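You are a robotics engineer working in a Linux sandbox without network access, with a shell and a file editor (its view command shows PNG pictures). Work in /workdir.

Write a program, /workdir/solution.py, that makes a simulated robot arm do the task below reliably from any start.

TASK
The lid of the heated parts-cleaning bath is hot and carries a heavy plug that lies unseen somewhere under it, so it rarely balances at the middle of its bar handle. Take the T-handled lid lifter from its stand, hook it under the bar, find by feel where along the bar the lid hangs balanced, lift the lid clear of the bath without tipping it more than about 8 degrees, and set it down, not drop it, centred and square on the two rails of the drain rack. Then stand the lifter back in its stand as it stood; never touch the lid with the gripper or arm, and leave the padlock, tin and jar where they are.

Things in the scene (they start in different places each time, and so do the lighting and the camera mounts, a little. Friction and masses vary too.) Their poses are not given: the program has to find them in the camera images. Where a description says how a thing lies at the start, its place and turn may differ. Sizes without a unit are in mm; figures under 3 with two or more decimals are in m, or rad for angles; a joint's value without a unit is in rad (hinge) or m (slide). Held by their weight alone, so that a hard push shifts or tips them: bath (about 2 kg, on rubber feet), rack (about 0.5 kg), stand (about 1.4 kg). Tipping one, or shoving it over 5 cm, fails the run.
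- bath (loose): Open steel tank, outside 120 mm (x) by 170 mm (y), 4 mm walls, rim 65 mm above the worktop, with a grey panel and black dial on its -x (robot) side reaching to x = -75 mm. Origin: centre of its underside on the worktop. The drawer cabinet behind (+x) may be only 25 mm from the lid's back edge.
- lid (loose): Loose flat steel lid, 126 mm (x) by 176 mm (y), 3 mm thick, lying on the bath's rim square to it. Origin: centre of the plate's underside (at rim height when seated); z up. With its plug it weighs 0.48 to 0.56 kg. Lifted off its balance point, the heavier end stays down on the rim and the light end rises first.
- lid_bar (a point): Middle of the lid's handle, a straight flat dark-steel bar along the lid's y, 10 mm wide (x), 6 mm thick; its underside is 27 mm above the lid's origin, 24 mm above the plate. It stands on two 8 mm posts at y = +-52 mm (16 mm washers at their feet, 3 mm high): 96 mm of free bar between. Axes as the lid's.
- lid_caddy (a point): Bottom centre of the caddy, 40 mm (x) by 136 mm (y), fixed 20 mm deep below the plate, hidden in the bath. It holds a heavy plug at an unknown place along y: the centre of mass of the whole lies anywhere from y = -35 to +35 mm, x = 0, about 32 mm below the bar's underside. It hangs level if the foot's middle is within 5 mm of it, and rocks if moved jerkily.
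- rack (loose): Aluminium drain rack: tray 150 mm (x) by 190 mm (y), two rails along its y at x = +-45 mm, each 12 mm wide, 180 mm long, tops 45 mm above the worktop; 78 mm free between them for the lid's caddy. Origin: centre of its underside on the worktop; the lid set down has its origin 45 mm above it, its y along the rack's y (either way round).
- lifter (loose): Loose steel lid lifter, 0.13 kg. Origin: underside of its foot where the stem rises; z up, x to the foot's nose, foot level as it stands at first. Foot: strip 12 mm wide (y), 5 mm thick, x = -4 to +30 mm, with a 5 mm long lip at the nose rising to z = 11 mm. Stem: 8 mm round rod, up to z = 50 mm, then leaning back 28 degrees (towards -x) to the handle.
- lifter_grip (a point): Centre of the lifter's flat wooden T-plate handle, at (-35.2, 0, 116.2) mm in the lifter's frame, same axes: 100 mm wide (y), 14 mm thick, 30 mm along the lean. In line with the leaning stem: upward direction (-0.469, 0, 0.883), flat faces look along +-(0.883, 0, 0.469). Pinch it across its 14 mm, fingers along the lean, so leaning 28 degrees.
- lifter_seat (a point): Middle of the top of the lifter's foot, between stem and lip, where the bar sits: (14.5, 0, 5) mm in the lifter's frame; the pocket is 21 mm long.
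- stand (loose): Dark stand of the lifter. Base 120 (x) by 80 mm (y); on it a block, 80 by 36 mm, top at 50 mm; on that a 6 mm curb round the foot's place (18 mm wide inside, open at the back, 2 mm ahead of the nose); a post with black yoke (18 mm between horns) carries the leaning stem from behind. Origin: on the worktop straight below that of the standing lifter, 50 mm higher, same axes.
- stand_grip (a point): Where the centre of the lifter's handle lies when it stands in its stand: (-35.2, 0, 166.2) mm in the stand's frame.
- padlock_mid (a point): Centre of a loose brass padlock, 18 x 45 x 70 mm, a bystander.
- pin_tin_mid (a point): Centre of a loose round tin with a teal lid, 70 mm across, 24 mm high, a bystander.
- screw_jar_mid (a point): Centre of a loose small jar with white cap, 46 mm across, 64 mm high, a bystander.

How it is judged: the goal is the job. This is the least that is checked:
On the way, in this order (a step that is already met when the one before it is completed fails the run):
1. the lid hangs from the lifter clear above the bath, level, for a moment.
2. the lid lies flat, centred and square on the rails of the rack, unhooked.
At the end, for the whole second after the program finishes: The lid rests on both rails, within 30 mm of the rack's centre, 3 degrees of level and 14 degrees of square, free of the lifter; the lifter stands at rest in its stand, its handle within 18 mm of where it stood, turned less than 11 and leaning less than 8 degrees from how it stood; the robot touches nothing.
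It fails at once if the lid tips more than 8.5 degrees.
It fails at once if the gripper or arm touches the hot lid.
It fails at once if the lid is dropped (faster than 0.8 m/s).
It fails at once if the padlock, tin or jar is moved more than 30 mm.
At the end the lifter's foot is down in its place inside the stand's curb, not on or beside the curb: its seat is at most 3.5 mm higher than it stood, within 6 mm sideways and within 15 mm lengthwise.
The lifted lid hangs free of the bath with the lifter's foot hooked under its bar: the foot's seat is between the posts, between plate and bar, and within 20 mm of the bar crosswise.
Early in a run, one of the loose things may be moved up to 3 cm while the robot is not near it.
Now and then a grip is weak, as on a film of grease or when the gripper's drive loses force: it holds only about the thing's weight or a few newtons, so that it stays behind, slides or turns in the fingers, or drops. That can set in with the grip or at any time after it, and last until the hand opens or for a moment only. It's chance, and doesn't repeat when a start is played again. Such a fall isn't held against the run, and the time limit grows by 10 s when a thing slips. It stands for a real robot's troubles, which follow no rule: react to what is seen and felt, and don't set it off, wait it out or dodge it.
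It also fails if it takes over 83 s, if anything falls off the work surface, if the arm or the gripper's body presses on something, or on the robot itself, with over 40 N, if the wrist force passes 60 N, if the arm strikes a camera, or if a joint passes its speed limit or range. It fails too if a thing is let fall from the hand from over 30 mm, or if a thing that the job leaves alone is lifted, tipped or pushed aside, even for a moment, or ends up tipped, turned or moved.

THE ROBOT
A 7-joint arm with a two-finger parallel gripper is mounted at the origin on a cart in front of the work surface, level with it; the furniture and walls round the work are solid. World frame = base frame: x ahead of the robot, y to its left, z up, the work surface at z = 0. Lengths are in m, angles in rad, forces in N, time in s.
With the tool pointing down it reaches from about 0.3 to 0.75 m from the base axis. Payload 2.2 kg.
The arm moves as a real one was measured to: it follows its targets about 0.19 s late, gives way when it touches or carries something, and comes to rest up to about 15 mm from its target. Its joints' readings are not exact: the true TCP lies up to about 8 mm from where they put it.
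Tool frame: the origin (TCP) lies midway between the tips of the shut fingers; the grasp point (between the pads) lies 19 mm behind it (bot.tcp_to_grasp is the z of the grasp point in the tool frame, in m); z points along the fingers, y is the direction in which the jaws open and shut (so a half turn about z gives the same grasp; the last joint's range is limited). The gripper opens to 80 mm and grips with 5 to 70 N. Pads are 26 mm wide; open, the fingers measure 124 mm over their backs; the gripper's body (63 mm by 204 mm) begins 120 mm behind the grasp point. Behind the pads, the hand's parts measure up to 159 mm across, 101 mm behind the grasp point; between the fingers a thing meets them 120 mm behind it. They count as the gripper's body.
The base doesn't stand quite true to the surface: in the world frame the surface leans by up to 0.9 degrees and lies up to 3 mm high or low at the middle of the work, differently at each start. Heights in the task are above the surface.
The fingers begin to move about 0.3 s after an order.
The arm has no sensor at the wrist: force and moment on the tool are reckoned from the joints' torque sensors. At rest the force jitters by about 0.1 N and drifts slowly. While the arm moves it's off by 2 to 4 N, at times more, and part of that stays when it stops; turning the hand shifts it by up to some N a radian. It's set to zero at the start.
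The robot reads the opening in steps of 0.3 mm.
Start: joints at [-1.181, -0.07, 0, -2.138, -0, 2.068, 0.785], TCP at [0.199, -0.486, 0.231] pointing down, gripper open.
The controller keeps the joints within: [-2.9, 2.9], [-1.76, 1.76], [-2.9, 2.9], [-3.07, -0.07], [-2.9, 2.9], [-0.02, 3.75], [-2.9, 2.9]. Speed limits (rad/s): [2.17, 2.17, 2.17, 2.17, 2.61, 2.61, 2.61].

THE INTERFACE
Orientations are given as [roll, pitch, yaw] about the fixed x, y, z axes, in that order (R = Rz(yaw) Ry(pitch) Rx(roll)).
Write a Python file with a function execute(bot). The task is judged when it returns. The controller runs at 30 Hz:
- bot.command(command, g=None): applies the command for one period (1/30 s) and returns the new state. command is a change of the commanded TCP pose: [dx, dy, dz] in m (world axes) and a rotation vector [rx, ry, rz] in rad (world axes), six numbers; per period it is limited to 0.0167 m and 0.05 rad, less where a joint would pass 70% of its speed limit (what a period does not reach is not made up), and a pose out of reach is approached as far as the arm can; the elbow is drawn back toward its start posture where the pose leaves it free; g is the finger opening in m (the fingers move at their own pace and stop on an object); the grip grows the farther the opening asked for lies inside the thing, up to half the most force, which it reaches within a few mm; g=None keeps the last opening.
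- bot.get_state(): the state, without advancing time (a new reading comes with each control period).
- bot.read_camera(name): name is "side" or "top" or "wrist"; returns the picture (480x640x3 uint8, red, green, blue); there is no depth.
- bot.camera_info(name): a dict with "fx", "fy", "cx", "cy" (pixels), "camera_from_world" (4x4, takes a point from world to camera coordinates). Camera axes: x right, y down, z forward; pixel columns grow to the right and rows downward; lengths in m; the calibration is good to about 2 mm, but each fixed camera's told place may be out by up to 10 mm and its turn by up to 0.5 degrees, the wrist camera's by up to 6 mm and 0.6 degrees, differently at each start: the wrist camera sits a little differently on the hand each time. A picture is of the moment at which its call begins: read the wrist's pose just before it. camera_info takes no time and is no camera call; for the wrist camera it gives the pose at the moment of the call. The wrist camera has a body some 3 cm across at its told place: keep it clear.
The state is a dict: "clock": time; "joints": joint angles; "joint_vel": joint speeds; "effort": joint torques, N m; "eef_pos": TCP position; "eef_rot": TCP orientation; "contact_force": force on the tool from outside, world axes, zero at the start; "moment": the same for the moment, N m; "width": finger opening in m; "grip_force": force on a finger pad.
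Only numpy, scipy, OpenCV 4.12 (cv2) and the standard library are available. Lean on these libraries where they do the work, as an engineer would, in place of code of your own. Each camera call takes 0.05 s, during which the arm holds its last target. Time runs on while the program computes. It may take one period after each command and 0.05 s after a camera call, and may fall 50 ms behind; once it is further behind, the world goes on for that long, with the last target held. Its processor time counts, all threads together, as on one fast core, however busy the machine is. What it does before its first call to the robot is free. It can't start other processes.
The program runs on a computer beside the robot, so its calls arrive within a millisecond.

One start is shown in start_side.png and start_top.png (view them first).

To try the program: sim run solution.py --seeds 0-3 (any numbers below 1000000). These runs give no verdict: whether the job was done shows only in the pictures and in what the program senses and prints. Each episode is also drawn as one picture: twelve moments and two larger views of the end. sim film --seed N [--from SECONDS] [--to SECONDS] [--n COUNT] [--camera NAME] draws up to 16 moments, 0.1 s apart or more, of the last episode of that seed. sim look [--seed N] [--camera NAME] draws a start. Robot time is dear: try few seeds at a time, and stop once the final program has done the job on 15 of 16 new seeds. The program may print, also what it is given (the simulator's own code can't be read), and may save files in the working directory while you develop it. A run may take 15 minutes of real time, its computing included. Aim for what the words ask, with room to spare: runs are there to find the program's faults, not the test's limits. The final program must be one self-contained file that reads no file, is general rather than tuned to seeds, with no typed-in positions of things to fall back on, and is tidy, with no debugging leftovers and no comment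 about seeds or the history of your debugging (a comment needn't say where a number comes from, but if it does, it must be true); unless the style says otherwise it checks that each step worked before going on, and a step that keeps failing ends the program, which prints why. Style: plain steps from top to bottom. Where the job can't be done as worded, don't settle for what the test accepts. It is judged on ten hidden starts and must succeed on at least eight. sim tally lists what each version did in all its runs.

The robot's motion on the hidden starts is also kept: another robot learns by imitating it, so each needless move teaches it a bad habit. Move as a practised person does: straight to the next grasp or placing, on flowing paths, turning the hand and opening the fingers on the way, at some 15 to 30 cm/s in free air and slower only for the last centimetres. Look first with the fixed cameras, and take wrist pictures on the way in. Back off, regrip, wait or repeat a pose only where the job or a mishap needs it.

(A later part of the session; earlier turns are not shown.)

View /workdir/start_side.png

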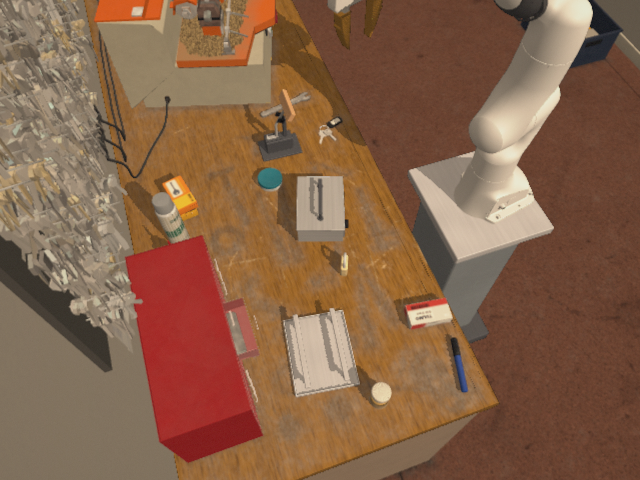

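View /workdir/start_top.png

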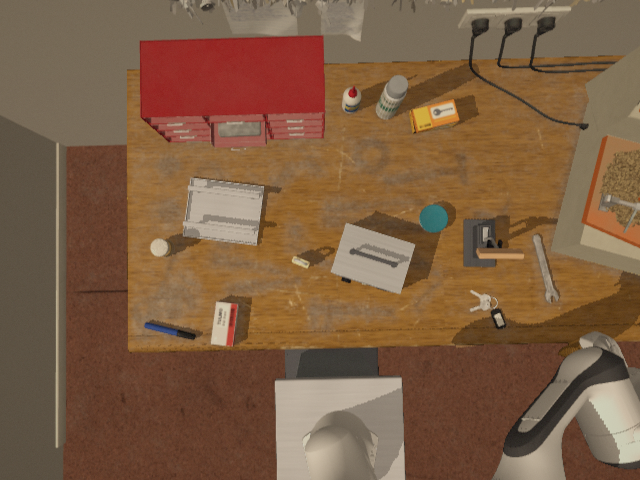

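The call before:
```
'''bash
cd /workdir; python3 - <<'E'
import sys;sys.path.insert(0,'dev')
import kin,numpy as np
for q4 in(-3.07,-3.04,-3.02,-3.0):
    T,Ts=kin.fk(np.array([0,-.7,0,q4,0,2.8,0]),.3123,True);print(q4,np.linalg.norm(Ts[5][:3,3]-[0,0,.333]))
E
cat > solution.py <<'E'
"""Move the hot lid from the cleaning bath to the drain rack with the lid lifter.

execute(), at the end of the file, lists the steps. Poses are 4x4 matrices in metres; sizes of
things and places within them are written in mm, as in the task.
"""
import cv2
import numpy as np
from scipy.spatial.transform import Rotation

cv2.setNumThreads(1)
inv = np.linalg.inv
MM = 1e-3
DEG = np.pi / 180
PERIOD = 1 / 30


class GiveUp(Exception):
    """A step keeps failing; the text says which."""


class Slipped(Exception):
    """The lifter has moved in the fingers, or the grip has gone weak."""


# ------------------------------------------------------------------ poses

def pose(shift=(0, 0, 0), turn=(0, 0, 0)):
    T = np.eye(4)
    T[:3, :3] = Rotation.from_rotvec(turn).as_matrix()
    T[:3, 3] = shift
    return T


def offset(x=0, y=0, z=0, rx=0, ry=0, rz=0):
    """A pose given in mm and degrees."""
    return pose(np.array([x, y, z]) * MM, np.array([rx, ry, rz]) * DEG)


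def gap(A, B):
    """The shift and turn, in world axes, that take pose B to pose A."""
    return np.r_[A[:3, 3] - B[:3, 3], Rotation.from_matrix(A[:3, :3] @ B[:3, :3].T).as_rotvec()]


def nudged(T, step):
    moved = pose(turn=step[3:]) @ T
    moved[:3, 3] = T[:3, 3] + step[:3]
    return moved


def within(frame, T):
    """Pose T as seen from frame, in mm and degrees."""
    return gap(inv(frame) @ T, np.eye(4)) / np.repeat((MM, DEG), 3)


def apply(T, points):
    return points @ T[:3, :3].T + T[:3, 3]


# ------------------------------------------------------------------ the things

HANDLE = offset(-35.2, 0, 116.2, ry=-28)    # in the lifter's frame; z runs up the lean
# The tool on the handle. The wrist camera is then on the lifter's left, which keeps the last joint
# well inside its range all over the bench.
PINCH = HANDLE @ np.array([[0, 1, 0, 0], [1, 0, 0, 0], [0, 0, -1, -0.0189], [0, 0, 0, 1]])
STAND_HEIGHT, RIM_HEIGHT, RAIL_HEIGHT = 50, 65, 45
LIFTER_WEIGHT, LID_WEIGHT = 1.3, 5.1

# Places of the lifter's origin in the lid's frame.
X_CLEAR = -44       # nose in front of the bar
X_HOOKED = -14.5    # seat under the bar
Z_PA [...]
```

View /workdir/pics/a.png

```text
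-3.07 0.20173671700724058
-3.04 0.21152756991831503
-3.02 0.2180589376023529
-3.0 0.224590371066792
data/s0.pkl [579.1 258.  -19.4] [582.  -95.1   6.1] [ 576.8 -307.6   -3.9] [84. 91. 95.] 0.327
data/s1.pkl [501.4  89.4  13.7] [578.2 310.5  -2.6] [ 564.9 -367.8  -22.1] [95. 93. 96.] 0.334
data/s10.pkl [589.9 156.2 -18.3] [ 626.6 -148.9    9.6] [ 523.7 -320.8  -22. ] [87. 98. 94.] 0.293
data/s11.pkl [443.9 179.3 -22.7] [ 519.1 -126.4  -10.6] [ 449.3 -410.3   -8.5] [100.  91.  92.] 0.292
data/s2.pkl [614.7 324.2  -6.8] [ 541.9 -116.4  -12.8] [ 530.1 -359.8   -1. ] [90. 95. 94.] 0.288
data/s3.pkl [629.9 -77.9 -21.5] [539.2 201.3  -9.6] [ 597.5 -348.   -18.5] [93. 99. 94.] 0.313
data/s4.pkl [521.  361.4 -12.2] [566.3  60.7  -9.8] [ 672.9 -135.6   -1.6] [100.  99.  96.] 0.351
data/s5.pkl [479.    2.7  -4. ] [517.9 351.9 -13.4] [ 654.8 -214.5  -16.2] [92. 95. 95.] 0.334
data/s6.pkl [551.4 331.4 -14.7] [ 615.7 -152.3   -4.7] [ 514.  -331.5  -24.3] [92. 88. 94.] 0.311
data/s7.pkl [588.2  86.  -19. ] [509.4 314.    9.6] [ 472.9 -393.6   -0.1] [98. 88. 92.] 0.292
data/s8.pkl [591.4 219.2  -6.7] [624.5 -22.8  -3.8] [ 453.3 -290.5  -19.3] [89. 88. 92.] 0.328
data/s9.pkl [555.  -35.5   9.6] [553.2 308.7  11.7] [ 514.4 -370.3  -17.8] [93. 96. 96.] 0.287
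data/w_start_top.pkl [452.4 -88.9 -19.4] [585.3 281.3  -9.4] [ 487.1 -365.9   -2.8] [85. 59. 94.] 0.284
data/w_t100.pkl [560.6 369.6  -9.7] [548.  -16.4  11.4] [ 593.7 -187.1   -0.7] [ 91. 100.  95.] 0.344
data/w_t101.pkl [560.1 -20.2 -17.6] [555.5 262.8  -4.1] [ 551.6 -325.3  -16.2] [85. 77. 95.] 0.289
data/w_t102.pkl [612.5 295.    2. ] [570.7  44.5   1.2] [ 613.  -290.3   -2.5] [89. 73. 96.] 0.298
data/w_t103.pkl [629.9  50.5   6. ] [582.9 353.6   4.3] [ 532.4 -373.3  -19.2] [88. 69. 96.] 0.293
data/w_t104.pkl [538.2 348.6  -5.1] [497.5 -17.1  -3.2] [ 548.8 -308.1  -16.8] [85. 83. 94.] 0.293
data/w_t105.pkl [553.8 293.1 -12.4] [614.9  29.6   1. ] [ 526.4 -371.3  -14.4] [97. 84. 95.] 0.323
data/w_t106.pkl [648.2 -84.4   4.9] [566.9 294.7  -9.4] [ 543.3 -344.4   -7.9] [87. 90. 96.] 0.311
data/w_t107.pkl [536.6 164.2   7.7] [ 522.1 -117.4   13.5] [ 489.2 -340.4  -19. ] [ 95. 100.  96.] 0.399
data/w_t108.pkl [633.9 185.7  -6.2] [672.8 -77.4  10.8] [ 552.5 -312.9  -17.4] [ 87. 100.  92.] 0.289
data/w_t109.pkl [493.9  18.3 -10.5] [590.1 359.4   0.1] [ 495.3 -242.8   -1.3] [85. 66. 92.] 0.289
data/w_t110.pkl [ 549.6 -114.1    7.6] [513.7 359.5   4.9] [ 542.5 -299.9  -14.8] [92. 52. 92.] 0.302
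data/w_t111.pkl [646.9 159.4   8.6] [ 510.4 -124.3   12.9] [ 594.4 -377.1  -18.3] [ 87. 100.  96.] 0.342
data/w_t112.pkl [665.8 237.5   1. ] [622.7  23.6  -7.4] [ 550.2 -204.6  -21.4] [93. 93. 95.] 0.281
data/w_t113.pkl [531.9 145.2 -13.2] [493.8 -96.   -9.8] [ 555.9 -306.6   -5. ] [96. 97. 95.] 0.339
data/w_t114.pkl [ 491.1 -147.4    5.8] [506.1 268.2  -0.2] [ 525.5 -337.    -5. ] [91. 54. 95.] 0.321
data/w_t115.pkl [539.7 -18.9  -1.3] [601.6 367.4  -3.2] [ 574.1 -233.9  -10. ] [90. 72. 95.] 0.412
data/w_t116.pkl [498.4 182.5  -9.6] [621.4 -53.4   1. ] [ 532.8 -233.1   -1.7] [99. 98. 91.] 0.416
data/w_t117.pkl [552.7 190.6   1.2] [648.6 -49.8  -3.6] [ 605.9 -250.8   -9.3] [88. 82. 95.] 0.361
data/w_t118.pkl [610.9 -67.8 -25.6] [643.7 196.6  11.5] [ 551.7 -396.8  -13.3] [83. 84. 95.] 0.364
data/w_t119.pkl [596.2 287.6 -21.9] [569.7 -70.6 -14.5] [ 508.2 -276.5  -22.8] [99. 83. 95.] 0.291
data/w_t120.pkl [565.3 150.5 -15.8] [590.4 -86.5  -4.1] [ 528.3 -308.8  -13. ] [99. 81. 94.] 0.318
data/w_t121.pkl [511.3 184.2 -13.1] [ 649.5 -135.    -3.3] [ 581.9 -382.8   -7.6] [84. 95. 95.] 0.305
data/w_t122.pkl [595.  120.4  -5.2] [ 607.4 -120.1  -12.5] [ 505.  -357.5  -19.7] [ 88. 100.  95.] 0.299
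data/w_t123.pkl [ 584.5 -120.6  -15.3] [551.2 293.4  -7.5] [ 521.3 -384.7   -2.3] [95. 51. 92.] 0.358
data/w_t124.pkl [564.3 -10.3  -5.7] [600.7 236.8   2.1] [ 480.  -276.3   -9.2] [87. 71. 92.] 0.388
data/w_t125.pkl [583.1 358.1 -14.6] [554.6 -65.6  10.4] [ 634.9 -255.9  -19.3] [100.  96.  94.] 0.295
data/w_t126.pkl [490.8 348.8  15.1] [637.2 -35.4  12.2] [ 507.1 -299.4  -23.2] [86. 82. 92.] 0.284
data/w_t127.pkl [581.1 255.   -0.4] [622.2 -21.6   8.5] [ 523.3 -210.6  -11. ] [91. 90. 94.] 0.38
data/w_t128.pkl [546.5  10.5   8.6] [597.  344.6   9.3] [ 584.1 -342.5   -1.2] [70. 59. 95.] 0.309
data/w_t129.pkl [597.3  22.6  27.8] [591.8 355.9  -4.7] [ 484.6 -269.8   -5.9] [85. 55. 94.] 0.308
data/w_t130.pkl [565.8 -57.9  -2.5] [572.1 190.5  -0.2] [ 517.2 -335.8  -13.6] [95. 85. 96.] 0.288
data/w_t131.pkl [554.3 313.4  13.7] [501.4 -90.3   1.7] [ 556.9 -263.    -2. ] [98. 89. 92.] 0.305
data/w_t132.pkl [622.4 -29.6  19. ] [533.  329.8  12.4] [ 603.3 -355.3   -6.7] [89. 58. 95.] 0.305
data/w_t133.pkl [597.1 227.3   7.6] [656.1 -97.8  10.6] [ 476.5 -327.4   -5.9] [87. 85. 95.] 0.3
data/w_t134.pkl [487.6  15.8  -3.8] [549.5 300.2   4.2] [ 461.6 -217.   -19.1] [92. 66. 94.] 0.365
data/w_t135.pkl [573.4 147.  -13.2] [476.6 -99.   -0.3] [ 656.4 -196.    -0.9] [76. 93. 94.] 0.337
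data/w_t136.pkl [481.8 300.7  -7.4] [589.3  30.5  -9. ] [ 532.1 -172.8   -8. ] [88. 88. 95.] 0.311
data/w_t137.pkl [590.6 245.2  -3.6] [523.9 -17.   -5. ] [ 548.3 -233.2   -8.9] [95. 93. 94.] 0.341
data/w_t138.pkl [587.6 238.8  23.8] [ 551.3 -133.5  -10. ] [828.3 570.   -0.7] [85. 94. 50.] 0.314
data/w_t139.pkl [519.5 319.2 -17.3] [ 575.3 -126.9   -8.1] [ 574.7 -334.4   -9.3] [93. 85. 96.] 0.33
```

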